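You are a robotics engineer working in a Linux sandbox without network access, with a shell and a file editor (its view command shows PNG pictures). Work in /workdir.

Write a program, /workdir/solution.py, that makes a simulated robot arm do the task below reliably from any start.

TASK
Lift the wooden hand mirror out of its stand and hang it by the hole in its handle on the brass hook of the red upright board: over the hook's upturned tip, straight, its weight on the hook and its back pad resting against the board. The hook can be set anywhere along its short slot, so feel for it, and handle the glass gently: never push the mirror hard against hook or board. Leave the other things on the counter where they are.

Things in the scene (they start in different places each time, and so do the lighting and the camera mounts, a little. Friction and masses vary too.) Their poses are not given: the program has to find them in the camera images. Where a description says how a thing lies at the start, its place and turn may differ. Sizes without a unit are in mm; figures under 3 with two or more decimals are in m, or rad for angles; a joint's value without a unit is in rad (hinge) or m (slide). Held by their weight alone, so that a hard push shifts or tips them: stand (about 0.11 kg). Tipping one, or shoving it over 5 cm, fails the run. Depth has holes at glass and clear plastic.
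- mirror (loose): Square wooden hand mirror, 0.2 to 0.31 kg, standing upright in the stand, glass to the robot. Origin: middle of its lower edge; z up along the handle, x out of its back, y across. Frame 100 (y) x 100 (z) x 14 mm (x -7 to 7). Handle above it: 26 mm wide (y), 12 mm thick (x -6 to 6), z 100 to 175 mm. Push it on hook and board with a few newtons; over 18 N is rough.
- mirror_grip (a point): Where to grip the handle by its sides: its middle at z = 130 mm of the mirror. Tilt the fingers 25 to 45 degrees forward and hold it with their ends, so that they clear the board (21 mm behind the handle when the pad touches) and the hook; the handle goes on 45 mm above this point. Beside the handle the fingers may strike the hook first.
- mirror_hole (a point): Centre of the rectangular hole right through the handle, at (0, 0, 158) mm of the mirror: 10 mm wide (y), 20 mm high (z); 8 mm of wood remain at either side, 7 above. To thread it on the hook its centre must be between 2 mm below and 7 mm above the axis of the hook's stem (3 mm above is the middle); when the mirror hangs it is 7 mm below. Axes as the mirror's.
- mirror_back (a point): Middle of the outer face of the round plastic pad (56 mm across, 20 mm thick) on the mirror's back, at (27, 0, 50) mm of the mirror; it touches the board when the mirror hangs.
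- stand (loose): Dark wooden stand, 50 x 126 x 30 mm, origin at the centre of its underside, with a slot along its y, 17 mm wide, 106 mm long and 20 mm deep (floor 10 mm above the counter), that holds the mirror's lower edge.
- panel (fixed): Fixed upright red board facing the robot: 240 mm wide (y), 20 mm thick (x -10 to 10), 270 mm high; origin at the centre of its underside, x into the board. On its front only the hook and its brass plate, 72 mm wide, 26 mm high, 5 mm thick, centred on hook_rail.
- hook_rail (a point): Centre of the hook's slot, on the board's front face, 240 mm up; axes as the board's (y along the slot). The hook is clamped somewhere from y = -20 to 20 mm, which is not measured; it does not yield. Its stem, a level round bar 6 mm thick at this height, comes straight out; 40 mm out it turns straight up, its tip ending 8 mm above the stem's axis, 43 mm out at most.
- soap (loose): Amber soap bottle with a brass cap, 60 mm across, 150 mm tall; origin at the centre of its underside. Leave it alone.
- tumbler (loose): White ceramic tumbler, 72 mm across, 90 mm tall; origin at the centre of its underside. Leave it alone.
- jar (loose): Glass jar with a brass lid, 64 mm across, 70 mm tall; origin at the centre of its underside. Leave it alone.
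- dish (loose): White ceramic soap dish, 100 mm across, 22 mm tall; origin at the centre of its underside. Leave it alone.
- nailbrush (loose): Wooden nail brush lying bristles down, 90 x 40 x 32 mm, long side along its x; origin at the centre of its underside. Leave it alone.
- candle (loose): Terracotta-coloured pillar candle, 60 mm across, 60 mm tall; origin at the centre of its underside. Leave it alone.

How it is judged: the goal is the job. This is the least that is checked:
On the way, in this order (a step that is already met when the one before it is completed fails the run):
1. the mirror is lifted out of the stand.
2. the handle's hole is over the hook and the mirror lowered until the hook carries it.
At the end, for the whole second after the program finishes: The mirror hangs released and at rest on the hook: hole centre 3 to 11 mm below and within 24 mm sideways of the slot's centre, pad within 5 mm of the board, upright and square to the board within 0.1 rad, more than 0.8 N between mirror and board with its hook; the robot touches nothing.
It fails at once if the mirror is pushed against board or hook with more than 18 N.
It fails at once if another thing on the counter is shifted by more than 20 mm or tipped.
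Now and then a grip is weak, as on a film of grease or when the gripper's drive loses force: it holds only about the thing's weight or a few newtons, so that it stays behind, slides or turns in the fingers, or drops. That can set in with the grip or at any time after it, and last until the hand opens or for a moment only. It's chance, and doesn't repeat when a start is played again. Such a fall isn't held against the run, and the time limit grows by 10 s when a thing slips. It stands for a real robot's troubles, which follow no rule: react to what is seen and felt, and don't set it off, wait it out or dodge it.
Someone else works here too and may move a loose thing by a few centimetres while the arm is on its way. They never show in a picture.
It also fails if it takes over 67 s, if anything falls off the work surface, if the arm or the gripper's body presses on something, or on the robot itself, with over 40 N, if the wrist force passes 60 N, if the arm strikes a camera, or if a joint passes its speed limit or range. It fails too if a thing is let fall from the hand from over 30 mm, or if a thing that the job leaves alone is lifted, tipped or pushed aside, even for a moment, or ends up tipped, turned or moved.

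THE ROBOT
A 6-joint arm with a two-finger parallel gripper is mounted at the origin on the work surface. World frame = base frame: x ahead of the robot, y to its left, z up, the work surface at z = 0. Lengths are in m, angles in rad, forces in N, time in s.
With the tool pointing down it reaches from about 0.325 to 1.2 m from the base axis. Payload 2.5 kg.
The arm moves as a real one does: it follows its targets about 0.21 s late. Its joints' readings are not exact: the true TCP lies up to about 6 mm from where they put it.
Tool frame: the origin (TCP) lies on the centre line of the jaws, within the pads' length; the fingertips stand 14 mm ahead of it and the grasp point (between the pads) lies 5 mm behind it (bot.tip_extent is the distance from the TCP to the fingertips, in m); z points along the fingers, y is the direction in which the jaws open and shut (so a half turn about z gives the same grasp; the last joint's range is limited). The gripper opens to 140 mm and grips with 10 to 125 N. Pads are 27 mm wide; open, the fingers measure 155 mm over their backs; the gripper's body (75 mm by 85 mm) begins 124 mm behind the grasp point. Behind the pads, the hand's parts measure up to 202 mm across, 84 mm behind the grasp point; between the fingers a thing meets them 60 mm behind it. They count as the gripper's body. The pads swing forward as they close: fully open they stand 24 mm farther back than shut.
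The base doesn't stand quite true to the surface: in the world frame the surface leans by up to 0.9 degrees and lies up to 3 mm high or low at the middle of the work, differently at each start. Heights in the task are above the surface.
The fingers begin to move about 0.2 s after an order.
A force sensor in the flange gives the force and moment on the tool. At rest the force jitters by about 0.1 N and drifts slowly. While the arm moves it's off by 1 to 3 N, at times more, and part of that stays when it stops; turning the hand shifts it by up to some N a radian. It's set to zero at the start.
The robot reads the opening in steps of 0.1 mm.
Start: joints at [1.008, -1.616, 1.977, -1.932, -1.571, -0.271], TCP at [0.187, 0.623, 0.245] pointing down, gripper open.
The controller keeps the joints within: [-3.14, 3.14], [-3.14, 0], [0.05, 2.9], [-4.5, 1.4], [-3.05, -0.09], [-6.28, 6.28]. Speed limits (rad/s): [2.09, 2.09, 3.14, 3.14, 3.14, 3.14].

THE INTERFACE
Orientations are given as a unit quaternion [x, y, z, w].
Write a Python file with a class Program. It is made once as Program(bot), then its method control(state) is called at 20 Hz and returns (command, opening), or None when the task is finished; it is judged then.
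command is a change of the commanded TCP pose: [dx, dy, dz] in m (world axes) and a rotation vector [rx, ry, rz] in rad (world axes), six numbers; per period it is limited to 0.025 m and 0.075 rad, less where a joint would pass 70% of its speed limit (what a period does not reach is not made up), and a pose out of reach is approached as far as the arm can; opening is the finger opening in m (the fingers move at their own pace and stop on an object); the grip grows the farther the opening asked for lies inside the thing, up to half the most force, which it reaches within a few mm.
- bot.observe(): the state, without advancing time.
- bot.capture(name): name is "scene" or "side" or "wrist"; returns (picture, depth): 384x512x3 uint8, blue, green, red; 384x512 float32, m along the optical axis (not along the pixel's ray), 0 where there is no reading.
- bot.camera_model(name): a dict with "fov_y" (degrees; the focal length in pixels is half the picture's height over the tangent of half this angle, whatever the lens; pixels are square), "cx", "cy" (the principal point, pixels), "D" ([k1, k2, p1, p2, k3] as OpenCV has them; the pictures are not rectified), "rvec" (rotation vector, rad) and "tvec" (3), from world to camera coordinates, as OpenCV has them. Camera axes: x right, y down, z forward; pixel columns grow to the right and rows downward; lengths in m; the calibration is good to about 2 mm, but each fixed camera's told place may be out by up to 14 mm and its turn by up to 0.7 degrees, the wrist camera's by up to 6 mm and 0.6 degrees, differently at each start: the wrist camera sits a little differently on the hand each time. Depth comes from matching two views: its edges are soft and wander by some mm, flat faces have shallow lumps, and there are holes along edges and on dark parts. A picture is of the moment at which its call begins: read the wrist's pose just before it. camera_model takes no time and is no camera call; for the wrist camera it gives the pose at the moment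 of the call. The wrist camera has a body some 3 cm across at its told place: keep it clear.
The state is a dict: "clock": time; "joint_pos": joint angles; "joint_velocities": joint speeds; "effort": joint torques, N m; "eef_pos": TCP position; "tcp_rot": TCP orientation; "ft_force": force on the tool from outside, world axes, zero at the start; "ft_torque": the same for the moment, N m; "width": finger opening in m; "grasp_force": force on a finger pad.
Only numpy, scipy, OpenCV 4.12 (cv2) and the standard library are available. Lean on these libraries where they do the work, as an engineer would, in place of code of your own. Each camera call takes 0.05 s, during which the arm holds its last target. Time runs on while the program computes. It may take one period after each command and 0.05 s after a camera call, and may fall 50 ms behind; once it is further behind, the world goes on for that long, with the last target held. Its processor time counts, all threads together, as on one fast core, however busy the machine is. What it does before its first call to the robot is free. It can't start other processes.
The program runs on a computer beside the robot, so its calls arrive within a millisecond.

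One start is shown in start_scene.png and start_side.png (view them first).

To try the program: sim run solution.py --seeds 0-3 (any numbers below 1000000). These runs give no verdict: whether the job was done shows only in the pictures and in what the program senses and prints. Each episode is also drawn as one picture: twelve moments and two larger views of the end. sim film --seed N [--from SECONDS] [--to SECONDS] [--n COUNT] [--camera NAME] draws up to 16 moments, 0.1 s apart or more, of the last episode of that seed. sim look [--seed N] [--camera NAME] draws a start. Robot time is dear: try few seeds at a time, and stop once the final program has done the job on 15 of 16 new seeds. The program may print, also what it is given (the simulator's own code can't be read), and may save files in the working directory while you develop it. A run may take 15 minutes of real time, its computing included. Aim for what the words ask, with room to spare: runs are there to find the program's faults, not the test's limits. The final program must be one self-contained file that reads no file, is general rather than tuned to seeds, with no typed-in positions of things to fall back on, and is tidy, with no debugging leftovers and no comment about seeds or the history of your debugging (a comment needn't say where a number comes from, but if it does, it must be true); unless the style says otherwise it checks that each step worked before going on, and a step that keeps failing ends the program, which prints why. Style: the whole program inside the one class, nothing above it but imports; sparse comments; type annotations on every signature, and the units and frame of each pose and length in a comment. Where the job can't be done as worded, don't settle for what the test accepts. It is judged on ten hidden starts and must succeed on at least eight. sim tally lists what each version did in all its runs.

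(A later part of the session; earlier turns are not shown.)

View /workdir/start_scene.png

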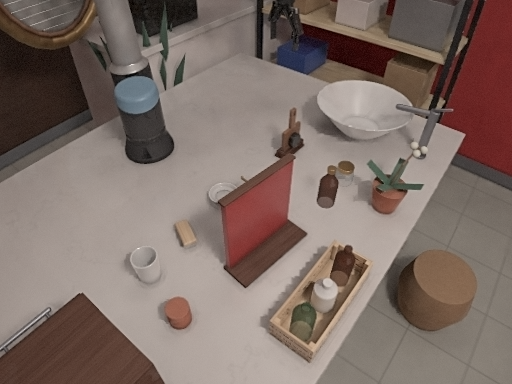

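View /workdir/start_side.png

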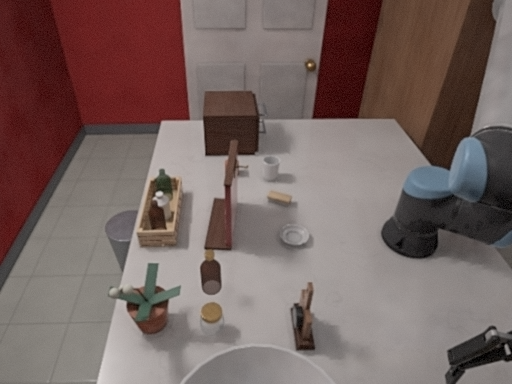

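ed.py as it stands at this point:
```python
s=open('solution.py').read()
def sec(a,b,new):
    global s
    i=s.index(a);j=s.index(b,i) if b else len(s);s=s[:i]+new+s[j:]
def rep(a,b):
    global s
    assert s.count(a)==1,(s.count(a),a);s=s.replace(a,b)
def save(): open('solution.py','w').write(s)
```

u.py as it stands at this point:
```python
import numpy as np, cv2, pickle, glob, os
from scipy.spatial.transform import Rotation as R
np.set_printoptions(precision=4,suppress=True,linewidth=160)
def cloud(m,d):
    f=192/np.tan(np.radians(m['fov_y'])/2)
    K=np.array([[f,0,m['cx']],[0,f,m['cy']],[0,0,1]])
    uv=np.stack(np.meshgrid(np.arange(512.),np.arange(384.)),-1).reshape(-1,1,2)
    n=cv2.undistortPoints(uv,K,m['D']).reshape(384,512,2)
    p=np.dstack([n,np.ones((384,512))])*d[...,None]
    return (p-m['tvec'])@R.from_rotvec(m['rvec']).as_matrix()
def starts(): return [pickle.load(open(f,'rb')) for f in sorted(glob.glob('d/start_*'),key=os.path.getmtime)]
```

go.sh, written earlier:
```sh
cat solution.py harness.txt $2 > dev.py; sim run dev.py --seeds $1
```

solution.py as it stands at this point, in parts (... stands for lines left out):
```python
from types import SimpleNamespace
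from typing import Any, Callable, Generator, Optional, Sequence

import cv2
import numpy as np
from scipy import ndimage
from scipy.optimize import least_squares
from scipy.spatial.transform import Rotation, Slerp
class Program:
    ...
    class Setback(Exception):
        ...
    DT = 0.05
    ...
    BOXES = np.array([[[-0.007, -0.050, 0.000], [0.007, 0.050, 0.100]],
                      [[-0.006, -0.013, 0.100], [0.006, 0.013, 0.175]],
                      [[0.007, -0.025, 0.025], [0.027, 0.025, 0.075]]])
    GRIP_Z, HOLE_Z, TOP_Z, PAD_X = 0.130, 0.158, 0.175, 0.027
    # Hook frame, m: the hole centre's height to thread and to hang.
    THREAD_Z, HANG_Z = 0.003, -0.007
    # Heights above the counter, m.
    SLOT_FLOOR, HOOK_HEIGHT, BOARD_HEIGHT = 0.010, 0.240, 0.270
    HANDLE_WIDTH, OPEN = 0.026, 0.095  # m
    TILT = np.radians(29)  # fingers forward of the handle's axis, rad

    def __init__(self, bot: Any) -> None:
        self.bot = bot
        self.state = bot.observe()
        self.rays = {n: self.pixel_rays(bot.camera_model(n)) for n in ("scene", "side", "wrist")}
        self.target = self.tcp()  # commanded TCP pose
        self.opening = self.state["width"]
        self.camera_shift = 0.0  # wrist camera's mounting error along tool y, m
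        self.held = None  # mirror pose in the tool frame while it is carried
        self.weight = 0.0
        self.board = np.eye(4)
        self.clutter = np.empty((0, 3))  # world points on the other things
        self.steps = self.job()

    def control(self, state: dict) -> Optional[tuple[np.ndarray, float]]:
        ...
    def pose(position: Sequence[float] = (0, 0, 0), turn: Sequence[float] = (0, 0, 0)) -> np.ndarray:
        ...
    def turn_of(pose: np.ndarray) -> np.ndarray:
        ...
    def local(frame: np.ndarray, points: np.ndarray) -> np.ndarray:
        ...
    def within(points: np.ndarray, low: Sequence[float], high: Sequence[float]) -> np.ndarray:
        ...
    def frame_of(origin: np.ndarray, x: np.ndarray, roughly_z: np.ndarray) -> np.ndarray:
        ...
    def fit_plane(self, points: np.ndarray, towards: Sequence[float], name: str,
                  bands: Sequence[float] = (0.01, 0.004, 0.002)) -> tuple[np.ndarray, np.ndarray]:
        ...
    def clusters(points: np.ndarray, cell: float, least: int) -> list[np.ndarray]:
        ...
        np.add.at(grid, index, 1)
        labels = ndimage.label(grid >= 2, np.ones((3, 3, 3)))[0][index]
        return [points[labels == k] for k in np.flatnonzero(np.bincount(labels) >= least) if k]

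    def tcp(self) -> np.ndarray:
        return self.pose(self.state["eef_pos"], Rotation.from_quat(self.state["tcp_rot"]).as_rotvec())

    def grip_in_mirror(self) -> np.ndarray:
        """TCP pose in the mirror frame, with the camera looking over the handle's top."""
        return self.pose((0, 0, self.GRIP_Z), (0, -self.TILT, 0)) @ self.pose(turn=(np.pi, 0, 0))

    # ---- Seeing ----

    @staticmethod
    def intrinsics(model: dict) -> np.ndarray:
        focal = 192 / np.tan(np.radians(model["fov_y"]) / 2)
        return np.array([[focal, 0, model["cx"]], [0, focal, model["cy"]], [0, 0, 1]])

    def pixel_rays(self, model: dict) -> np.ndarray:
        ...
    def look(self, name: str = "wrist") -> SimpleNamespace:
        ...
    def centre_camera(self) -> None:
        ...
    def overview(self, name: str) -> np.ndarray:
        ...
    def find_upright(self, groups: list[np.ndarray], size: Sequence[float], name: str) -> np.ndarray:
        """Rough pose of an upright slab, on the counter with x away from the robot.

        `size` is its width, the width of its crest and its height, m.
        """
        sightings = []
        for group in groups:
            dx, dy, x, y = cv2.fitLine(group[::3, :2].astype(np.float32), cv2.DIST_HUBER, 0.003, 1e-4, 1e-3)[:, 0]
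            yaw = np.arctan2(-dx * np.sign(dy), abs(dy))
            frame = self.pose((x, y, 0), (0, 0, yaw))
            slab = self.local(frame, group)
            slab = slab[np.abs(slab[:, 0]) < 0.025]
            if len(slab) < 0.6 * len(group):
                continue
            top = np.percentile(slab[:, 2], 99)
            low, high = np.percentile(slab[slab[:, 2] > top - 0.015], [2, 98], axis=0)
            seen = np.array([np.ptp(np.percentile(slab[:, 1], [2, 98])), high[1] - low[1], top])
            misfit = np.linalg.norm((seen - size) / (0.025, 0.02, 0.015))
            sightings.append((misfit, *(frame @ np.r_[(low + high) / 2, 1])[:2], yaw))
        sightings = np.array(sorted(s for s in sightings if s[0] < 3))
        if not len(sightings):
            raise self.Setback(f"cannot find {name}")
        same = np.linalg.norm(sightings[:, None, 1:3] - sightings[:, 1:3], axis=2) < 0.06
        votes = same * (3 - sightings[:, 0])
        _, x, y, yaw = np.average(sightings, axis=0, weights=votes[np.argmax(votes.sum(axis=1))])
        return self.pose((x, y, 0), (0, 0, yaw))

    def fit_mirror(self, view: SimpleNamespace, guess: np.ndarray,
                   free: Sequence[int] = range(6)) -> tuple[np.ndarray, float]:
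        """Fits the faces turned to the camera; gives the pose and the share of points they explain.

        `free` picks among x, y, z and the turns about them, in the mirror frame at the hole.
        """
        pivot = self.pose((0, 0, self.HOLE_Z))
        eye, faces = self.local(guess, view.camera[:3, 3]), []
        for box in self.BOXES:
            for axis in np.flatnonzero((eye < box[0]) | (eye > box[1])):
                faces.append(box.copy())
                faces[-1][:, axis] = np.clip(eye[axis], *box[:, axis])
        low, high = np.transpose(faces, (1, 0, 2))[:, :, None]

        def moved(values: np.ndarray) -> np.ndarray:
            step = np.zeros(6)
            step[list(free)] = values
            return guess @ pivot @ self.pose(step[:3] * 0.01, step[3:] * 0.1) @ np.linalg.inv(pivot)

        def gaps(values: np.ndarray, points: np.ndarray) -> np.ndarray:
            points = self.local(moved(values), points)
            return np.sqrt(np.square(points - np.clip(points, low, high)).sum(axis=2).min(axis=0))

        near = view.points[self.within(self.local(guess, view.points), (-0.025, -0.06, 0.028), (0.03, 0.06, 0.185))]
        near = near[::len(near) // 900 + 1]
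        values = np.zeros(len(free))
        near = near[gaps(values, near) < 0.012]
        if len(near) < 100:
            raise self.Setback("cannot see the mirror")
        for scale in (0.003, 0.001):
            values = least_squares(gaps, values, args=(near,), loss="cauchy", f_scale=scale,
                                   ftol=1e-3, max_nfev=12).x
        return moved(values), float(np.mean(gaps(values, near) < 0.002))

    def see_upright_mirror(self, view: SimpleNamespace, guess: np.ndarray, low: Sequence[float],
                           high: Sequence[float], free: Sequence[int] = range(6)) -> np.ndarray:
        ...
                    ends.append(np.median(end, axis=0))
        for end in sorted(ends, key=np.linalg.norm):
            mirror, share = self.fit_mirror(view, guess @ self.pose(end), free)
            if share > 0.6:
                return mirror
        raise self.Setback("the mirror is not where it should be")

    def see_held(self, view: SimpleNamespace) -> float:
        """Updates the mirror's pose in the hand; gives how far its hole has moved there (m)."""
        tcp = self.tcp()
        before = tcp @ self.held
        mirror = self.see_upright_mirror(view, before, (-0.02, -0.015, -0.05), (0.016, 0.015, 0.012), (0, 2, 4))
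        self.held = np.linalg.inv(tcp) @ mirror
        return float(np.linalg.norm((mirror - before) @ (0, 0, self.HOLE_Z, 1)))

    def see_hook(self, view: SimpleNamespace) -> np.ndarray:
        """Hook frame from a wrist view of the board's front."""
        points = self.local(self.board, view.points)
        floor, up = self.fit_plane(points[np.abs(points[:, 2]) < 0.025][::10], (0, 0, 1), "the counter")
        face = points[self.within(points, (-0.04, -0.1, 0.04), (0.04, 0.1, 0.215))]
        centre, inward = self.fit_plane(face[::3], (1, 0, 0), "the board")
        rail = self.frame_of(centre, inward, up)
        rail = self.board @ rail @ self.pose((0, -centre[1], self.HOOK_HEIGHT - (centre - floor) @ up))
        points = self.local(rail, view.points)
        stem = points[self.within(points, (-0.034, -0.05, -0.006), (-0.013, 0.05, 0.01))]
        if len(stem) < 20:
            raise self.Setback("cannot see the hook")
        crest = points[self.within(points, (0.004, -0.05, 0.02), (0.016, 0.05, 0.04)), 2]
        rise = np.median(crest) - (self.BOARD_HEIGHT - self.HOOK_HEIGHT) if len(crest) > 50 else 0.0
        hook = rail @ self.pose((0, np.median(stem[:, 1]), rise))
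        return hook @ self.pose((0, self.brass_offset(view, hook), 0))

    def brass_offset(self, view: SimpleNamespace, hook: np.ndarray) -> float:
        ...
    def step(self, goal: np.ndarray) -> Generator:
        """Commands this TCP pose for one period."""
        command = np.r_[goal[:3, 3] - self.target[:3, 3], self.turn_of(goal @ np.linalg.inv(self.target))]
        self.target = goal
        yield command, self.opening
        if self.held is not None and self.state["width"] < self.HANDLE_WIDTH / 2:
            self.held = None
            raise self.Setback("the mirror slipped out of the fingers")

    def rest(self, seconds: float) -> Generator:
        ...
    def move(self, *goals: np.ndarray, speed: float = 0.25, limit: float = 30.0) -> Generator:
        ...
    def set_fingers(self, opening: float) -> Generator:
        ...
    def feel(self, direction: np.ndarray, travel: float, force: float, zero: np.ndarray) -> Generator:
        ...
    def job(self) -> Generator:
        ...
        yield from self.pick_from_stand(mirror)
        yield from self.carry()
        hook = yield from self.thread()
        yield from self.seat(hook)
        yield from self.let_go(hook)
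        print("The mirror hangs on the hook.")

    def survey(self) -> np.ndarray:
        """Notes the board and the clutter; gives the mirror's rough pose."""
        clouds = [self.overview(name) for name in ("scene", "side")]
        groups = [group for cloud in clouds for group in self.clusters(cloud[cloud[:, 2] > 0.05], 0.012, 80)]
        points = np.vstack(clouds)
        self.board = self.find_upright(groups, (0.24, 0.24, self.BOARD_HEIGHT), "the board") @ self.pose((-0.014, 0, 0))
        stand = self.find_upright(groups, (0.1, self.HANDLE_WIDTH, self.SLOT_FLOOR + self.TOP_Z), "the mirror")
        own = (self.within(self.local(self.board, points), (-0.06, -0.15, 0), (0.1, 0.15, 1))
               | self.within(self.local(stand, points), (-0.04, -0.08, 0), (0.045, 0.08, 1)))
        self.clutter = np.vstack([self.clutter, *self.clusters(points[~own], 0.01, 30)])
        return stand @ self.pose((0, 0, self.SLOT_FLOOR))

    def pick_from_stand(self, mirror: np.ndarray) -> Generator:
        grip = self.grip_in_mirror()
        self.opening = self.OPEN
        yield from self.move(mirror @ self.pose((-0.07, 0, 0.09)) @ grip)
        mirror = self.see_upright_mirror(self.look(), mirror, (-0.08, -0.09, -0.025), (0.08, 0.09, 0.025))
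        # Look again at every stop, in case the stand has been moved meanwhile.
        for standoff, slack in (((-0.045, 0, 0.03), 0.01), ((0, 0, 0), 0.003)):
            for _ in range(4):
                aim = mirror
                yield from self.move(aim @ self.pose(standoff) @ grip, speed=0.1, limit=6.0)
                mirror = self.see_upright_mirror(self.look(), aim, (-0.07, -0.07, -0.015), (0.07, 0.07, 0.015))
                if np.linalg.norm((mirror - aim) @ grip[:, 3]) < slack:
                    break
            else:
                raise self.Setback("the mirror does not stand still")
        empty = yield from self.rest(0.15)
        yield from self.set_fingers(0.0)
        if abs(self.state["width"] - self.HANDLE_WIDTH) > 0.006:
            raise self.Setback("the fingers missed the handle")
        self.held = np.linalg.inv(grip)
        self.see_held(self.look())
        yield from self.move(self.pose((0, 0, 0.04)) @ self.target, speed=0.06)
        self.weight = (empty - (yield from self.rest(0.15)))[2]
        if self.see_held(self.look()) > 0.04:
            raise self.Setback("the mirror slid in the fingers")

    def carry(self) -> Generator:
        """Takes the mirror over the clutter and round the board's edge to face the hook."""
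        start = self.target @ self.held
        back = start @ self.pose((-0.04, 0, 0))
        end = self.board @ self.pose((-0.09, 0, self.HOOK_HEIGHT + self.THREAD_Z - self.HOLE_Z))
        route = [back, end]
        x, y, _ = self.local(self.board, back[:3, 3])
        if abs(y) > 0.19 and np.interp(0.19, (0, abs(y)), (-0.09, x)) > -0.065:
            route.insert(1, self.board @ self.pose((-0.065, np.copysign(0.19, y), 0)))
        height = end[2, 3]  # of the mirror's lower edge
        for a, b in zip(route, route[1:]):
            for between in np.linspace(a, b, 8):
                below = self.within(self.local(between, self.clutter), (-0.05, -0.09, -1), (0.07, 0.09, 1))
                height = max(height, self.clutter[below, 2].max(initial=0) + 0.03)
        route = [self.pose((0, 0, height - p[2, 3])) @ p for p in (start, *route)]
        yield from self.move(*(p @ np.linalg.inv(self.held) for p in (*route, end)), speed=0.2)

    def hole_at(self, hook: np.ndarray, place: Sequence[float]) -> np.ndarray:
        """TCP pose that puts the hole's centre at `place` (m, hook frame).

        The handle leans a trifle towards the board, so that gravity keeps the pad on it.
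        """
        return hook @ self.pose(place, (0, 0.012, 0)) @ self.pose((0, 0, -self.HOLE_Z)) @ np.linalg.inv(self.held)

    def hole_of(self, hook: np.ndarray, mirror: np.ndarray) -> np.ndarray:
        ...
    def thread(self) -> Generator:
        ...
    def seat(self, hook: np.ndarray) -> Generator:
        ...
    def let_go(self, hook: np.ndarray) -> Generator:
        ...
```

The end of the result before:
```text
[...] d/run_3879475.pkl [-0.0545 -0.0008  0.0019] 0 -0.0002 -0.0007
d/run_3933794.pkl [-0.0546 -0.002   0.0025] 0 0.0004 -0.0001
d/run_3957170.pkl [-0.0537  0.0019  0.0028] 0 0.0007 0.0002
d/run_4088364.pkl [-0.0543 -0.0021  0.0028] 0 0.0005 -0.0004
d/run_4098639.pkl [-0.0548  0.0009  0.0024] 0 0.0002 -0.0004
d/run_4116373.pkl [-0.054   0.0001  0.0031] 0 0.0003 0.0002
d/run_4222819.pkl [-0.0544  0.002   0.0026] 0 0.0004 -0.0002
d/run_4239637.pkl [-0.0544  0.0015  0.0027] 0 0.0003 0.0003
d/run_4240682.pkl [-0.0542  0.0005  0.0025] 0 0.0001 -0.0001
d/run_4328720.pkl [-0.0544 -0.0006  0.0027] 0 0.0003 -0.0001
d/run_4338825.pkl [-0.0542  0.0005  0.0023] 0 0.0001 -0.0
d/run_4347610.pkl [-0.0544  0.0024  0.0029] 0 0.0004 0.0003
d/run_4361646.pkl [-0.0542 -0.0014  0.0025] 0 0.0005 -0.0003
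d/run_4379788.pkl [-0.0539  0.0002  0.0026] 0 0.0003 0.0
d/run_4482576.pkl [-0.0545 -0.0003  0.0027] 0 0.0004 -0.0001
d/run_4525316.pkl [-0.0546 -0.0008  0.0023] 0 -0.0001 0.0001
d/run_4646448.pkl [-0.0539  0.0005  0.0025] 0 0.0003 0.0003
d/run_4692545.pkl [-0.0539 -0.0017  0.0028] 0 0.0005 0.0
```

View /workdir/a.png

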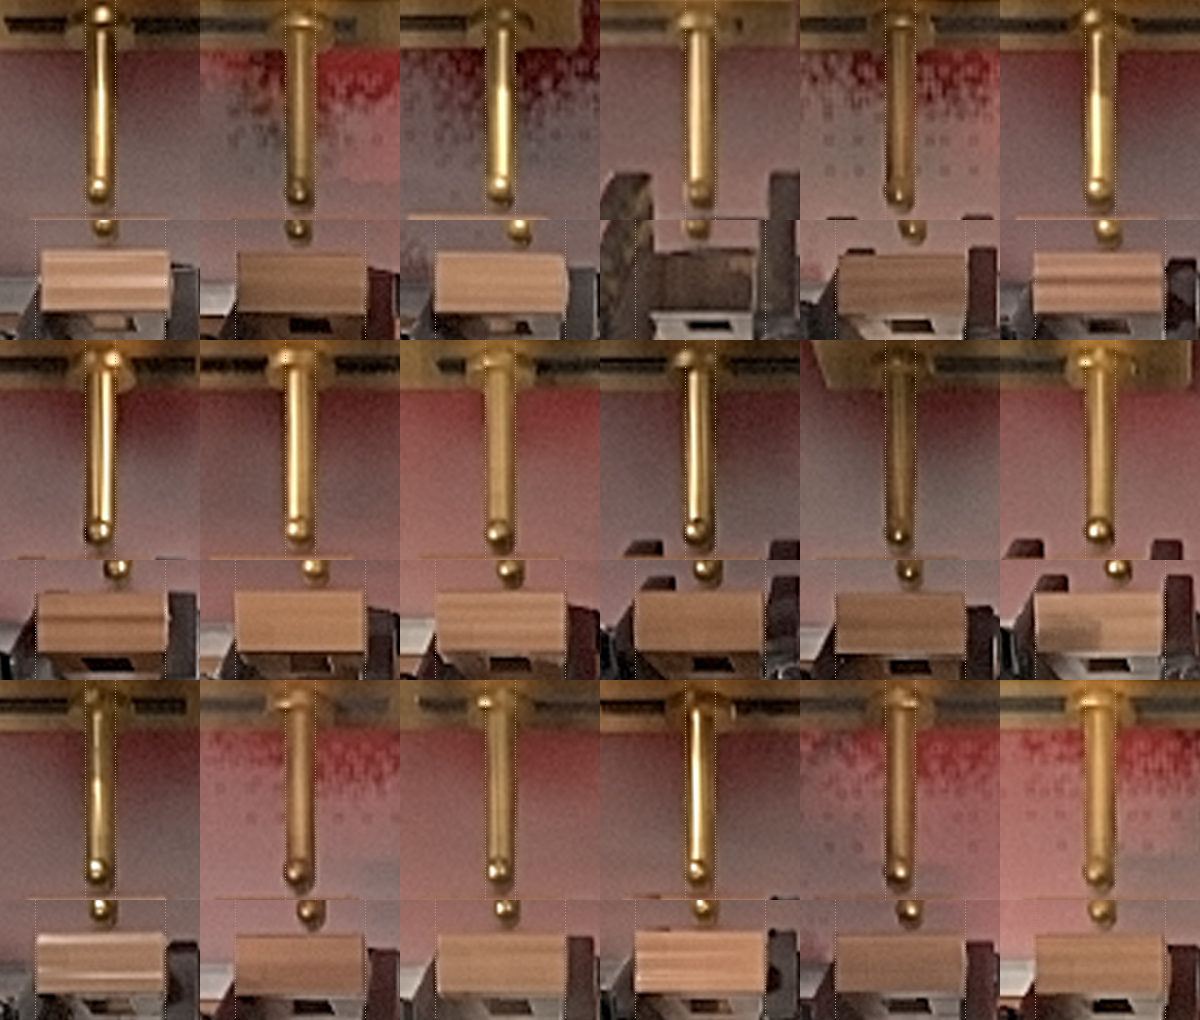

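```bash
cd /workdir; python3 - <<'E'
from ed import *
rep('''            if len(slab) < 0.6 * len(group):''','''            if abs(yaw) > 1.0 or len(slab) < 0.6 * len(group):''')
rep('Rough pose of an upright slab, on the counter with x away from the robot.','Rough pose of an upright slab facing the robot: on the counter, x away from the robot.')
sec('    def see_held(','    def see_hook(','''    def see_held(self, view: SimpleNamespace) -> float:
        """Updates the mirror's pose in the hand; gives how far its hole has moved there (m)."""
        tcp, before = self.tcp(), self.held
        mirror = self.see_upright_mirror(view, tcp @ before, (-0.025, -0.015, -0.055), (0.016, 0.015, 0.012), (0, 2, 4))
        self.held = np.linalg.inv(tcp) @ mirror
        self.held[1, 3] = 0.0  # the fingers centre the handle
        return float(np.linalg.norm((self.held - before) @ (0, 0, self.HOLE_Z, 1)))

''')
sec('    def feel(','    def survey(','''    def feel(self, direction: np.ndarray, travel: float, force: float) -> Generator:
        """Creeps up to `travel` (m) along a world direction, giving way sideways.

        Gives whether a resistance of `force` stopped it.
        """
        stride, lag = 0.004 * self.DT, 4  # m per period, periods
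        count = max(round(travel / stride), 0)
        across, aside = self.target[:3, 1], 0.0
        for i in range(count + 2 * lag):
            yield from self.step(self.pose(direction * stride * (i < count) + across * aside) @ self.target)
            load = self.state["ft_force"] - self.free_force
            aside = 0.00005 * (load @ across - np.clip(load @ across, -0.9, 0.9))
            drag = 0.6 * np.clip(load[2], 0, self.weight) * (1 - abs(direction[2]))  # if it rides on the hook
            if -load @ direction > force + drag:
                ahead = np.clip(count + lag - 1 - i, 0, min(i + 1, lag)) * stride
                yield from self.step(self.pose(-direction * ahead) @ self.target)
                yield from self.rest(0.35)
                return True
        return False

    # ---- The job ----

    def job(self) -> Generator:
        self.centre_camera()
        self.mirror = self.survey()
        for attempt in range(4):
            try:
                if self.held is None:
                    if attempt:
                        yield from self.search()
                    yield from self.pick()
                    if not self.on_hook(self.mirror):
                        yield from self.carry()
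                yield from self.thread()
                yield from self.seat()
                yield from self.let_go()
                print("The mirror hangs on the hook.")
                return
            except self.Setback as why:
                print(f"Setback: {why}.")
        raise self.Setback("too many setbacks")

''')
sec('    def pick_from_stand(','    def carry(','''    def pick(self) -> Generator:
        grip = self.grip_in_mirror()
        self.opening = self.OPEN
        yield from self.move(self.mirror @ self.pose((-0.07, 0, 0.09)) @ grip)
        self.mirror = self.see_upright_mirror(self.look(), self.mirror, (-0.08, -0.09, -0.025), (0.08, 0.09, 0.025))
        yield from self.close_in(self.pose((-0.045, 0, 0.03)) @ grip, 0.01)
        for _ in range(4):
            yield from self.close_in(grip, 0.003)
            if (yield from self.take_hold(grip)):
                return
            print("The grip is weak; gripping again.")
        raise self.Setback("the grip keeps slipping")

    def close_in(self, hand: np.ndarray, slack: float) -> Generator:
        """Brings the TCP within `slack` (m) of `hand` (mirror frame), following a mirror that was moved."""
        for _ in range(4):
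            yield from self.move(self.mirror @ hand, speed=0.1, limit=6.0)
            self.mirror = self.see_upright_mirror(self.look(), self.mirror, (-0.07, -0.07, -0.015), (0.07, 0.07, 0.015))
            if np.linalg.norm((self.mirror @ hand - self.target)[:3, 3]) < slack:
                return
        raise self.Setback("the mirror does not keep still")

    def take_hold(self, grip: np.ndarray) -> Generator:
        """Grips and lifts a little; if the mirror does not follow, sets it down, opens and gives False."""
        lift = 0.009
        empty = yield from self.rest(0.15)
        yield from self.set_fingers(0.0)
        if abs(self.state["width"] - self.HANDLE_WIDTH) > 0.006:
            raise self.Setback("the fingers missed the handle")
        self.held = np.linalg.inv(grip)
        self.see_held(self.look())
        yield from self.move(self.pose((0, 0, lift)) @ self.target, speed=0.03, limit=10.0)
        self.weight = np.clip((empty - (yield from self.rest(0.15)))[2], 1.9, 3.1)
        slid = self.see_held(self.look())
        if slid < 0.002 and self.state["grasp_force"] > 40:
            return True
        yield from self.move(self.pose((0, 0, min(slid - lift + 0.001, 0))) @ self.target, speed=0.03, limit=10.0)
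        self.held = None
        yield from self.set_fingers(self.OPEN)
        return False

''')
sec('        route = [self.pose((0, 0, height','    def hole_at(','''        start, *route = (self.pose((0, 0, height - p[2, 3])) @ p for p in (start, *route))
        yield from self.move(start @ np.linalg.inv(self.held), speed=0.1, limit=10.0)
        self.see_held(self.look())
        yield from self.move(*(p @ np.linalg.inv(self.held) for p in (start, *route, end)), speed=0.2, limit=10.0)

''')
sec('    def hole_at(',None,'''    def hole_at(self, place: Sequence[float]) -> np.ndarray:
        """TCP pose that puts the hole's centre at `place` (m, hook frame).

        The handle leans a trifle towards the board, so that gravity keeps the pad on it.
        """
        mirror = self.hook @ self.pose(place, (0, 0.012, 0)) @ self.pose((0, 0, -self.HOLE_Z))
        return mirror @ np.linalg.inv(self.held)

    def hole_of(self, mirror: np.ndarray) -> np.ndarray:
        """The hole's centre in the hook frame (m)."""
        return self.local(self.hook, (mirror @ (0, 0, self.HOLE_Z, 1))[:3])

    def on_hook(self, mirror: np.ndarray) -> bool:
        return self.hook is not None and bool(
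            self.within(self.hole_of(mirror), (-0.046, -0.006, -0.012), (-0.01, 0.006, 0.009)))

    def thread(self) -> Generator:
        """Feels the hole over the hook's tip and on until the pad meets the board."""
        view = self.look()
        self.see_held(view)
        self.hook = self.see_hook(view)
        # Hook frame, m: where to feel next, relative to where the hook is seen.
        for dy, dz in ((0, 0), (0, 0), (0.003, 0), (-0.003, 0), (0, 0.004), (0, -0.004)):
            x, y, z = self.hole_of(self.target @ self.held)
            if x > -0.052:
                z = self.THREAD_Z if x > -0.042 else z
                yield from self.move(self.hole_at((x, y, z)), self.hole_at((-0.055, y, z)), speed=0.02, limit=10.0)
            # End the approach in the direction of threading, which takes up the joints' play before the look.
            place = np.array([-0.055, dy, self.THREAD_Z + dz])
            yield from self.move(self.hole_at(place - (0.012, 0, 0)), self.hole_at(place), speed=0.05, limit=10.0)
            view = self.look()
            self.see_held(view)
            self.hook = self.see_hook(view)
            yield from self.move(self.hole_at(place + (0.003, 0, 0)), speed=0.03, limit=6.0)
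            self.free_force = yield from self.rest(0.2)
            touched = yield from self.feel(self.hook[:3, 0], 0.029, 1.5)
            self.see_held(self.look())
            mirror = self.tcp() @ self.held
            if self.hole_of(mirror)[0] > -0.03 and self.pad_gap(mirror) < (0.004 if touched else 0.003):
                return
        raise self.Setback("the hole does not go over the hook")

    def pad_gap(self, mirror: np.ndarray) -> float:
        """Distance from the middle of the pad's face to the board (m)."""
        return -self.local(self.hook, (mirror @ (self.PAD_X, 0, 0.05, 1))[:3])[0]

    def seat(self) -> Generator:
        """Lowers the mirror until the hook carries it."""
        travel = self.hole_of(self.target @ self.held)[2] - self.HANG_Z + 0.004
        yield from self.feel(-self.hook[:3, 2], travel, self.weight)
        borne = ((yield from self.rest(0.15)) - self.free_force)[2]
        self.see_held(self.look())
        mirror = self.tcp() @ self.held
        if borne < 0.5 * self.weight or not self.on_hook(mirror) or abs(self.hole_of(mirror)[2] - self.HANG_Z) > 0.003:
            raise self.Setback("the hook does not carry the mirror")

    def let_go(self) -> Generator:
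        self.mirror, self.held = self.tcp() @ self.held, None
        yield from self.set_fingers(0.07)
        yield from self.move(self.pose(self.hook[:3, :3] @ (-0.06, 0, 0.02)) @ self.target, speed=0.1, limit=8.0)
        yield from self.rest(0.5)
        self.mirror = self.see_upright_mirror(self.look(), self.mirror, (-0.02, -0.03, -0.02), (0.016, 0.03, 0.012))
        askew = np.linalg.norm(self.turn_of(np.linalg.inv(self.hook) @ self.mirror))
        seated = self.on_hook(self.mirror) and self.hole_of(self.mirror)[2] < self.HANG_Z + 0.003
        if not seated or askew > 0.08 or self.pad_gap(self.mirror) > 0.004:
            raise self.Setback("the mirror does not hang straight against the board")
''')
rep('''        self.weight = 0.0
        self.board = np.eye(4)
''','''        self.weight = 0.0  # of the mirror
        self.free_force = np.zeros(3)  # sensor reading while the held mirror touches nothing
        self.mirror = self.board = self.hook = None  # poses as last seen
''')
rep('''            self.held = None
            raise self.Setback("the mirror slipped out''','''            self.mirror, self.held = self.tcp() @ self.held, None
            raise self.Setback("the mirror slipped out''')
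rep('Any, Callable, Generator','Any, Generator')
save()
h=open('harness.txt').read()
h=h[:h.index('    def feel(')]+'''    def feel(s,*a):
        r=yield from super().feel(*a);s.P('feel',r,s.hole_of(s.tcp()@s.held) if s.hook is not None else '',s.state['ft_force']-s.free_force,'w %.2f'%s.weight);return r
    def let_go(s):
        try: yield from super().let_go()
        finally: s.P('FINAL',s.hole_of(s.mirror),s.turn_of(np.linalg.inv(s.hook)@s.mirror),'gap %.4f'%s.pad_gap(s.mirror))
'''
open('harness.txt','w').write(h)
E
cat > inj_drop0.txt <<'E'
    def carry(s):
        if not hasattr(s,'td'): s.td=s.state['clock']+1.+(int(s.tag)%97)/97*6
        yield from super().carry()
    def inject(s,r,st):
        t=getattr(s,'td',999)
        if t<st['clock']<t+.5: return r[0],0.0262
        return r
    def search(s):
        s.opening=.14;p=s.mirror[:3,3]
        yield from s.rest(.5)
        yield from s.move(s.pose((p[0]-.06,p[1],.3),(0,-.22,0))@s.pose(turn=(np.pi,0,0)))
        s.look();s.views.append((s.mirror,s.board,s.clutter));yield None
E
sh go.sh 30-38 inj_drop0.txt | grep -v -e drawn -e fit -e held -e print; python3 - <<'E'
from u import *
import shutil
fs=sorted(glob.glob('d/run_*'),key=os.path.getmtime)[-9:]
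fs.sort();print(fs)
for f in fs: shutil.copy(f,f.replace('run_','drop_'))
I=[pickle.load(open(f,'rb'))[0][-2][2] for f in fs]
cv2.imwrite('a.png',np.vstack([np.hstack(I[i:i+3]) for i in (0,3,6)]))
E
```

View /workdir/a.png

```text
seed 30: ran (13.67 s, 0.17 s of it while the program computed)
  peaks (forces smoothed over 0.04 s; joint_speed as a share of its limit): {'wrist_N': 3.72, 'joint_speed': 0.4}
    tag 4377341
    6.58 GF 61.250922456529224 0.02408
    10.22 GF 0.23166276281699538 0.026096
    Setback: the mirror slipped out of the fingers.
seed 31: ran (13.16 s, 0.06 s of it while the program computed)
  peaks (forces smoothed over 0.04 s; joint_speed as a share of its limit): {'wrist_N': 3.62, 'joint_speed': 0.53}
    tag 3967153
    5.96 GF 60.85072828077955 0.024528
    11.16 GF 0.6551362783648074 0.026208
    Setback: the mirror is not where it should be.
    Setback: the mirror is not where it should be.
    Setback: the mirror is not where it should be.
    Setback: the mirror is not where it should be.
    Giving up: too many setbacks.
seed 32: ran (12.75 s, 0.05 s of it while the program computed)
  peaks (forces smoothed over 0.04 s; joint_speed as a share of its limit): {'wrist_N': 2.88, 'joint_speed': 0.34}
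    tag 4230470
    6.50 GF 60.95943372829879 0.024191999999999998
    9.35 GF 0.005408150173025206 0.026096
    Setback: the mirror slipped out of the fingers.
seed 33: ran (13.31 s, 0.06 s of it while the program computed)
  peaks (forces smoothed over 0.04 s; joint_speed as a share of its limit): {'wrist_N': 3.43, 'joint_speed': 0.45}
    tag 4365240
    6.21 GF 60.921199303193134 0.02464
    11.31 GF 0.72824931514333 0.026208
    Setback: the mirror is not where it should be.
    Setback: the mirror is not where it should be.
    Setback: the mirror is not where it should be.
    Setback: the mirror is not where it should be.
    Giving up: too many setbacks.
seed 34: ran (13.61 s, 0.06 s of it while the program computed)
  peaks (forces smoothed over 0.04 s; joint_speed as a share of its limit): {'wrist_N': 3.32, 'joint_speed': 0.37}
    tag 4553980
    6.46 GF 60.781677905422384 0.023744
    10.21 GF 0.5904366890899837 0.026096
    Setback: the mirror slipped out of the fingers.
seed 35: ran (13.66 s, 0.06 s of it while the program computed)
  peaks (forces smoothed over 0.04 s; joint_speed as a share of its limit): {'wrist_N': 3.0, 'joint_speed': 0.48}
    tag 4322564
    6.56 GF 60.846444480230275 0.02408
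    10.76 hook [ 0.0009 -0.0099  0.2317] [0.0036 0.0064 0.0121] band 0.0002
    11.91 GF 0.7755246665328741 0.026096
    Setback: the mirror is not where it should be.
    Setback: the mirror is not where it should be.
    Setback: the mirror is not where it should be.
    Setback: the mirror is not where it should be.
    Giving up: too many setbacks.
seed 36: ran (17.26 s, 0.11 s of it while the program computed)
  peaks (forces smoothed over 0.04 s; joint_speed as a share of its limit): {'wrist_N': 3.19, 'joint_speed': 0.35}
    tag 4186408
    6.51 GF 60.827133465811585 0.024416
    11.31 hook [0.0048 0.0005 0.2379] [-0.0073  0.0073  0.0154] band 0.0001
    12.71 hook [0.0042 0.0002 0.2376] [-0.0072  0.002   0.0138] band -0.0001
    13.86 GF 0.13609666493721306 0.026096
    Setback: the mirror slipped out of the fingers.
seed 37: ran (14.81 s, 0.06 s of it while the program computed)
  peaks (forces smoothed over 0.04 s; joint_speed as a share of its limit): {'wrist_N': 3.47, 'joint_speed': 0.58}
    tag 4275125
    6.36 GF 60.86864816394154 0.024416
    11.16 hook [-0.0088 -0.0158  0.2341] [-0.0216  0.0001  0.0009] band 0.0004
    11.36 GF 1.5303412301000208 0.026208
    Setback: the mirror slipped out of the fingers.
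seed 38: ran (15.55 s)
  peaks (forces smoothed over 0.04 s; joint_speed as a share of its limit): {'wrist_N': 3.1, 'joint_speed': 0.55}
    tag 3922250
    6.40 GF 60.84899096724257 0.023856
    11.90 hook [0.0046 0.0152 0.238 ] [-0.0134 -0.0026 -0.0063] band 0.0005
    12.10 GF 0.0 0.026096
    Setback: the mirror slipped out of the fingers.
9 run
['d/run_3922250.pkl', 'd/run_3967153.pkl', 'd/run_4186408.pkl', 'd/run_4230470.pkl', 'd/run_4275125.pkl', 'd/run_4322564.pkl', 'd/run_4365240.pkl', 'd/run_4377341.pkl', 'd/run_4553980.pkl']
```

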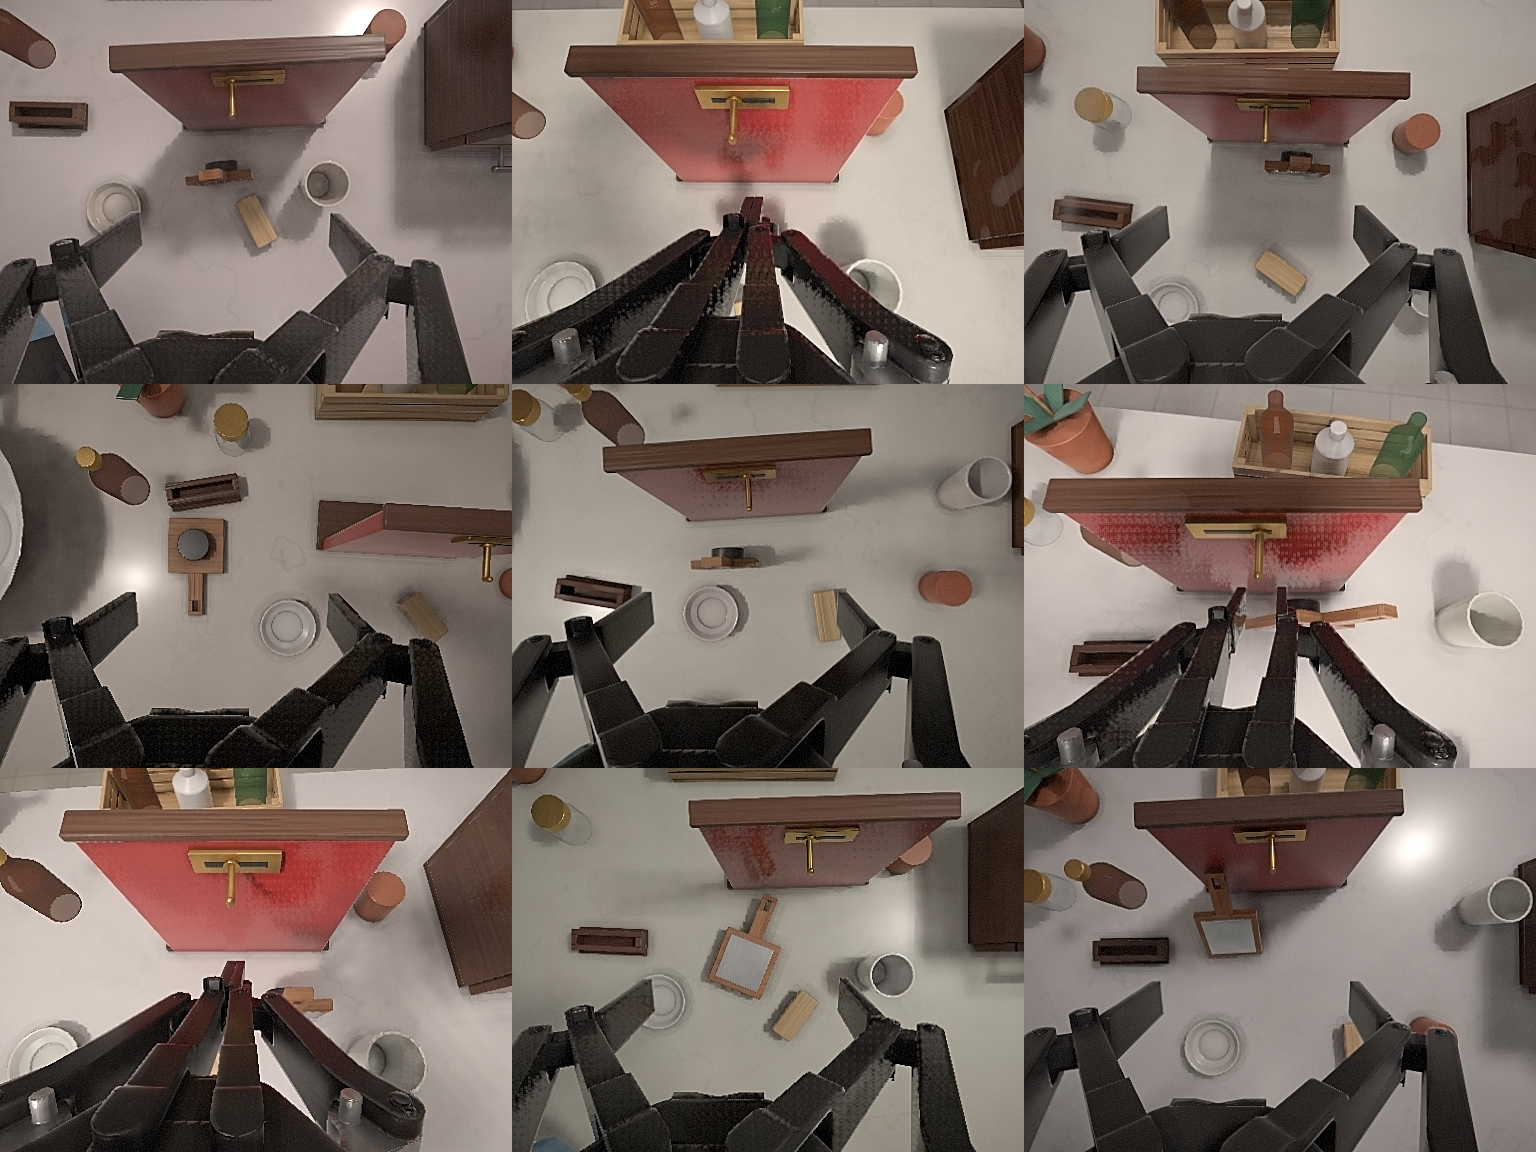

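```bash
cd /workdir; python3 - <<'E'
from ed import *
sec('    def grip_in_mirror(','    # ---- Seeing','''    def tilted(self, tilt: float) -> np.ndarray:
        """Tool axes in a frame with z up: fingers `tilt` (rad) forward of down, camera on the +x side."""
        return self.pose(turn=(0, -tilt, 0)) @ self.pose(turn=(np.pi, 0, 0))

    def level(self, pose: np.ndarray) -> np.ndarray:
        """The frame with the same origin and heading of y, but z straight up."""
        return self.pose(pose[:3, 3], (0, 0, np.arctan2(-pose[0, 1], pose[1, 1])))

    def reachable_tilt(self, frame: np.ndarray, tilt: float) -> float:
        """The most of `tilt` (rad) that keeps the wrist clear of the base axis with the TCP at `frame`."""
        while tilt > -0.5 and np.hypot(*(frame @ self.tilted(tilt) @ (0, 0, -0.346, 1))[:2]) < 0.225:
            tilt -= 0.02
        return tilt

''')
rep('''        near = view.points[self.within(self.local(guess, view.points), (-0.025, -0.06, 0.028), (0.03, 0.06, 0.185))]
''','''        foot = 0.028 if guess[2, 2] > 0.98 else -0.01  # leaves out the stand
        near = view.points[self.within(self.local(guess, view.points), (-0.025, -0.06, foot), (0.03, 0.06, 0.185))]
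''')
rep('''    def see_held(''','''    def see_fallen_mirror(self, view: SimpleNamespace) -> np.ndarray:
        """Pose of a mirror that lies on the counter or leans on something."""
        floor, up = self.see_counter(view.points)
        height = (view.points - floor) @ up
        on_board = self.within(self.local(self.board, view.points), (-0.016, -0.145, -1), (0.1, 0.145, 1))
        loose = view.points[(height > 0.006) & (height < 0.18) & ~on_board]
        for group in self.clusters(loose, 0.004, 1200):
            centre, down = self.fit_plane(group, (0, 0, -1), "the mirror", (0.01, 0.006, 0.003))
            face = group[np.abs((group - centre) @ down) < 0.003]
            along = np.linalg.eigh(np.cov(face.T))[1][:, 2]
            frame = self.frame_of(centre, down, along * np.sign(np.sum(((face - centre) @ along) ** 3)))
            low, high = np.percentile(self.local(frame, face), [0.3, 99.7], axis=0)
            if not self.within((high - low)[1:], (0.085, 0.125), (0.12, 0.19)):
                continue
            guess = frame @ self.pose((0.007, (low[1] + high[1]) / 2, low[2]))
            pad_up = np.mean(self.local(frame, group)[:, 0] < -0.015) > 0.08
            guess = guess @ self.pose(turn=(0, 0, np.pi * pad_up))
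            mirror, share = self.fit_mirror(SimpleNamespace(camera=view.camera, points=group), guess)
            if share > 0.7:
                return mirror
        raise self.Setback("cannot see the mirror")

    def see_counter(self, points: np.ndarray) -> tuple[np.ndarray, np.ndarray]:
        return self.fit_plane(points[np.abs(points[:, 2]) < 0.025][::10], (0, 0, 1), "the counter")

    def see_held(''')
rep('''self.fit_plane(points[np.abs(points[:, 2]) < 0.025][::10], (0, 0, 1), "the counter")
        face''','''self.see_counter(points)
        face''')
rep('''        for attempt in range(4):
            try:
                if self.held is None:
                    if attempt:
                        yield from self.search()
                    yield from self.pick()
                    if not self.on_hook(self.mirror):
                        yield from self.carry()
''','''        for attempt in range(5):
            try:
                if attempt:
                    yield from self.rest(0.5)
                if self.held is None:
                    if attempt:
                        yield from self.search()
                    yield from self.pick() if self.mirror[2, 2] > 0.98 else self.raise_fallen()
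                if not self.on_hook(self.target @ self.held):
                    yield from self.carry()
''')
rep('''        grip = self.grip_in_mirror()
        self.opening = self.OPEN
        yield from self.move(self.mirror @ self.pose((-0.07, 0, 0.09)) @ grip)
''','''        """Grips the upright mirror by its handle."""
        outlook = self.mirror @ self.pose((-0.07, 0, self.GRIP_Z + 0.09))
        hand = self.tilted(self.reachable_tilt(outlook, self.TILT))
        grip = self.pose((0, 0, self.GRIP_Z)) @ hand  # TCP pose in the mirror frame
        self.opening = self.OPEN
        yield from self.move(outlook @ hand)
''')
rep('''        if abs(self.state["width"] - self.HANDLE_WIDTH) > 0.006:
            raise self.Setback("the fingers missed the handle")
        self.held = np.linalg.inv(grip)''','''        self.held = np.linalg.inv(grip)''')
rep('''        yield from self.set_fingers(0.0)
''','''        yield from self.close_on_handle(0.0)
''')
rep('''    def take_hold(''','''    def close_on_handle(self, opening: float) -> Generator:
        yield from self.set_fingers(opening)
        if abs(self.state["width"] - self.HANDLE_WIDTH) > 0.006 or self.state["grasp_force"] < 1.5:
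            raise self.Setback("the fingers missed the handle")

    def take_hold(''')
sec('        start = self.target @ self.held\n','        height = end[2, 3]','''        x, y, z = self.local(self.board, (self.target @ self.held)[:3, 3])
        if abs(y) < 0.12 and x > -0.065:  # come out from under the hook first
            raised = self.pose((0, 0, max(0.04 - z, 0))) @ self.target
            yield from self.move(raised, self.pose(self.board[:3, 0] * (-0.07 - x)) @ raised, speed=0.06, limit=10.0)
        start = self.level(self.target @ self.held)
        back = start @ self.pose((-0.04 * (abs(y) > 0.17), 0, 0))
        end = self.board @ self.pose((-0.09, 0, self.HOOK_HEIGHT + self.THREAD_Z - self.HOLE_Z))
        route = [back, end]
        x, y, _ = self.local(self.board, back[:3, 3])
        if np.interp(0.21, (0, abs(y)), (-0.09, x)) > -0.065:
            route.insert(1, self.board @ self.pose((-0.065, np.clip(y, -0.21, 0.21), 0)))
''')
rep('''        yield from self.move(start @ np.linalg.inv(self.held), speed=0.1, limit=10.0)
''','''        rise = height - (self.target @ self.held)[2, 3]
        yield from self.move(self.pose((0, 0, rise)) @ self.target, speed=0.1, limit=10.0)
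''')
rep('0.026, 0.095','0.026, 0.08')
rep('self.weight = 0.0  # of the mirror','self.weight = 2.5  # of the mirror; nominal until it is weighed')
import ed
ed.s+='''
    # ---- After a drop ----

    def search(self) -> Generator:
        """Looks for the mirror from above where it last was."""
        yield from self.set_fingers(self.OPEN)
        last = self.pose(self.mirror[:3, 3] * (1, 1, 0), self.turn_of(self.board))
        yield from self.move(self.target @ self.pose((0, 0, -np.clip(0.3 - self.target[2, 3], 0, 0.15))), limit=12.0)
        for dx, dy, tilt in ((-0.06, 0, 0.22), (-0.09, -0.1, 0.1), (-0.09, 0.1, 0.1)):
            outlook = last @ self.pose((dx, dy, 0.32))
            yield from self.move(outlook @ self.tilted(self.reachable_tilt(outlook, tilt)))
            yield from self.set_fingers(0.14)
            view = self.look()
            with suppress(self.Setback):
                self.mirror = self.see_upright_mirror(view, last, (-0.15, -0.2, -0.015), (0.15, 0.2, 0.09))
                return
            with suppress(self.Setback):
                self.mirror = self.see_fallen_mirror(view)
                return
        raise self.Setback("cannot find the mirror")

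    def hand_fits(self, tcp: np.ndarray, obstacles: np.ndarray) -> bool:
        """Whether the half-open hand at this pose is clear of the world points."""
        points = self.local(tcp, obstacles)
        return sum(self.within(points, *box).sum() for box in self.HAND) < 25

    def raise_fallen(self) -> Generator:
        """Tips the mirror up about its lower edge, letting the handle turn in a light grip."""
        if abs(self.mirror[2, 1]) > 0.35:
            raise self.Setback("the mirror lies on its side, where its handle cannot be gripped")
        points = self.look().points
        floor, up = self.see_counter(points)
        own = self.within(self.local(self.mirror, points), (-0.035, -0.06, -0.01), (0.035, 0.06, 0.185))
        obstacles = points[~own & ((points - floor) @ up > 0.008)]
        handle = self.level(self.mirror @ self.pose((0, 0, self.GRIP_Z)))
        for tilt in np.radians([0, 10, -10, 20, -20, 30, -30, 38]):
            tips = self.bot.tip_extent * np.cos(tilt) + 0.0135 * abs(np.sin(tilt))  # m below the TCP
            above = max(tips + 0.008 - (handle[:3, 3] - floor) @ up, 0)
            hand = handle @ self.pose((0, 0, above)) @ self.tilted(tilt)
            if self.reachable_tilt(handle, tilt + 0.1) >= tilt + 0.1 and self.hand_fits(hand, obstacles):
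                break
        else:
            raise self.Setback("there is no room to grip the fallen mirror")
        self.opening = 0.05
        yield from self.move(hand @ self.pose((0, 0, -0.1)), speed=0.2)
        yield from self.move(hand, speed=0.08, limit=8.0)
        if above:
            self.free_force = yield from self.rest(0.2)
            if (yield from self.feel(-up, min(above, 0.016) + 0.003, 2.0)):
                yield from self.move(self.pose(0.004 * up) @ self.target, speed=0.03)
        yield from self.close_on_handle(0.0)
        self.opening = self.HANDLE_WIDTH - 0.0004
        for _ in range(3):
            yield from self.rest(0.35)
            squeeze = (self.HANDLE_WIDTH - self.opening) * 1.5 * self.weight / max(self.state["grasp_force"], 1.0)
            self.opening = self.HANDLE_WIDTH - squeeze
        pinch = self.local(self.target, handle[:3, 3]) * (1, 0, 1)  # tool frame, m
        edge = self.level(self.mirror)
        lean = self.turn_of(np.linalg.inv(edge) @ self.mirror)[1]
        last_tilt = self.reachable_tilt(edge, self.TILT - 0.1 * np.sign(lean))
        arc = [self.level(edge @ self.pose(turn=(0, lean * (1 - k), 0)) @ self.pose((0, 0, self.GRIP_Z)))
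               @ self.tilted(tilt + (last_tilt - tilt) * k) @ self.pose(-pinch) for k in np.linspace(0.1, 1, 10)]
        yield from self.move(*arc, speed=0.08, limit=20.0)
        yield from self.close_on_handle(0.0)
        view, tcp, fits = self.look(), self.tcp(), []
        for rest_lean in np.arange(-0.1, 0.7, 0.1) * np.sign(lean):
            guess = (self.level(tcp @ self.pose(pinch, (np.pi, 0, 0))) @ self.pose(turn=(0, rest_lean, 0))
                     @ self.pose((0, 0, -self.GRIP_Z)))
            with suppress(self.Setback):
                mirror = self.see_upright_mirror(view, guess, (-0.02, -0.015, -0.04), (0.02, 0.015, 0.015), (0, 2, 4))
                inside = self.within(self.local(mirror, view.points), (-0.009, -0.05, 0.01), (0.008, 0.05, 0.177))
                fits.append((inside.sum(), mirror))
        if not fits:
            raise self.Setback("the mirror did not come upright")
        self.held = np.linalg.inv(tcp) @ max(fits, key=lambda fit: fit[0])[1]
'''
rep('from types','from contextlib import suppress\nfrom types')
rep('''    TILT = ''','''    # Tool frame, m: corners of the room needed by fingers, linkage, body and camera.
    HAND = np.array([[[-0.018, -0.038, -0.06], [0.018, 0.038, 0.022]],
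                     [[-0.028, -0.08, -0.13], [0.028, 0.08, -0.05]],
                     [[-0.06, -0.07, -0.4], [0.06, 0.07, -0.12]],
                     [[0.0, -0.03, -0.35], [0.105, 0.06, -0.17]]])
    TILT = ''')
save()
h=open('harness.txt').read().replace('s.grip_in_mirror()@s.held','s.tilted(s.TILT)@s.held').replace("if s.hook is not None else","if s.hook is not None and s.held is not None else")
open('harness.txt','w').write(h)
t=open('inj_drop0.txt').read();open('inj_drop.txt','w').write(t[:t.index('    def search')])
E
cat > off3.py <<'E'
from u import *
from types import SimpleNamespace as NS
from solution import Program
import time
for f in sorted(glob.glob('d/drop_*')):
    v,L=pickle.load(open(f,'rb'))
    if len(v[-1])!=3: continue
    p=Program.__new__(Program);p.mirror,p.board,_=v[-1];x=v[-2];w=NS(picture=x[2],points=x[3].astype(float),camera=x[4],model=x[5])
    last=p.pose(p.mirror[:3, 3] * (1, 1, 0), p.turn_of(p.board))
    for n,F in (('up',lambda:p.see_upright_mirror(w,last,(-0.15, -0.2, -0.015), (0.15, 0.2, 0.09))),('fallen',lambda:p.see_fallen_mirror(w))):
        t=time.time()
        try: m=F();print(f,n,m[:3,3],'x',m[:3,0],'z',m[:3,2],round(time.time()-t,2))
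        except p.Setback as e: print(f,n,e)
E
python3 off3.py
```

```text
d/drop_3922250.pkl up [ 0.4217 -0.188  -0.0038] x [ 0.9922  0.1243 -0.0128] z [0.0124 0.004  0.9999] 0.07
d/drop_3922250.pkl fallen cannot see the mirror
d/drop_4186408.pkl up the mirror is not where it should be
d/drop_4186408.pkl fallen cannot see the mirror
d/drop_4230470.pkl up the mirror is not where it should be
d/drop_4230470.pkl fallen [0.6143 0.2128 0.0081] x [-0.0054  0.003   1.    ] z [-0.9998  0.0215 -0.0055] 0.08
d/drop_4275125.pkl up the mirror is not where it should be
d/drop_4275125.pkl fallen cannot see the mirror
d/drop_4377341.pkl up the mirror is not where it should be
d/drop_4377341.pkl fallen [ 0.4148 -0.1179  0.0221] x [ 0.0093 -0.0012 -1.    ] z [ 0.9315 -0.3637  0.0091] 0.08
d/drop_4553980.pkl up the mirror is not where it should be
d/drop_4553980.pkl fallen [ 0.5465 -0.0231 -0.0016] x [ 0.7683  0.0267 -0.6395] z [0.639  0.025  0.7688] 0.09
```

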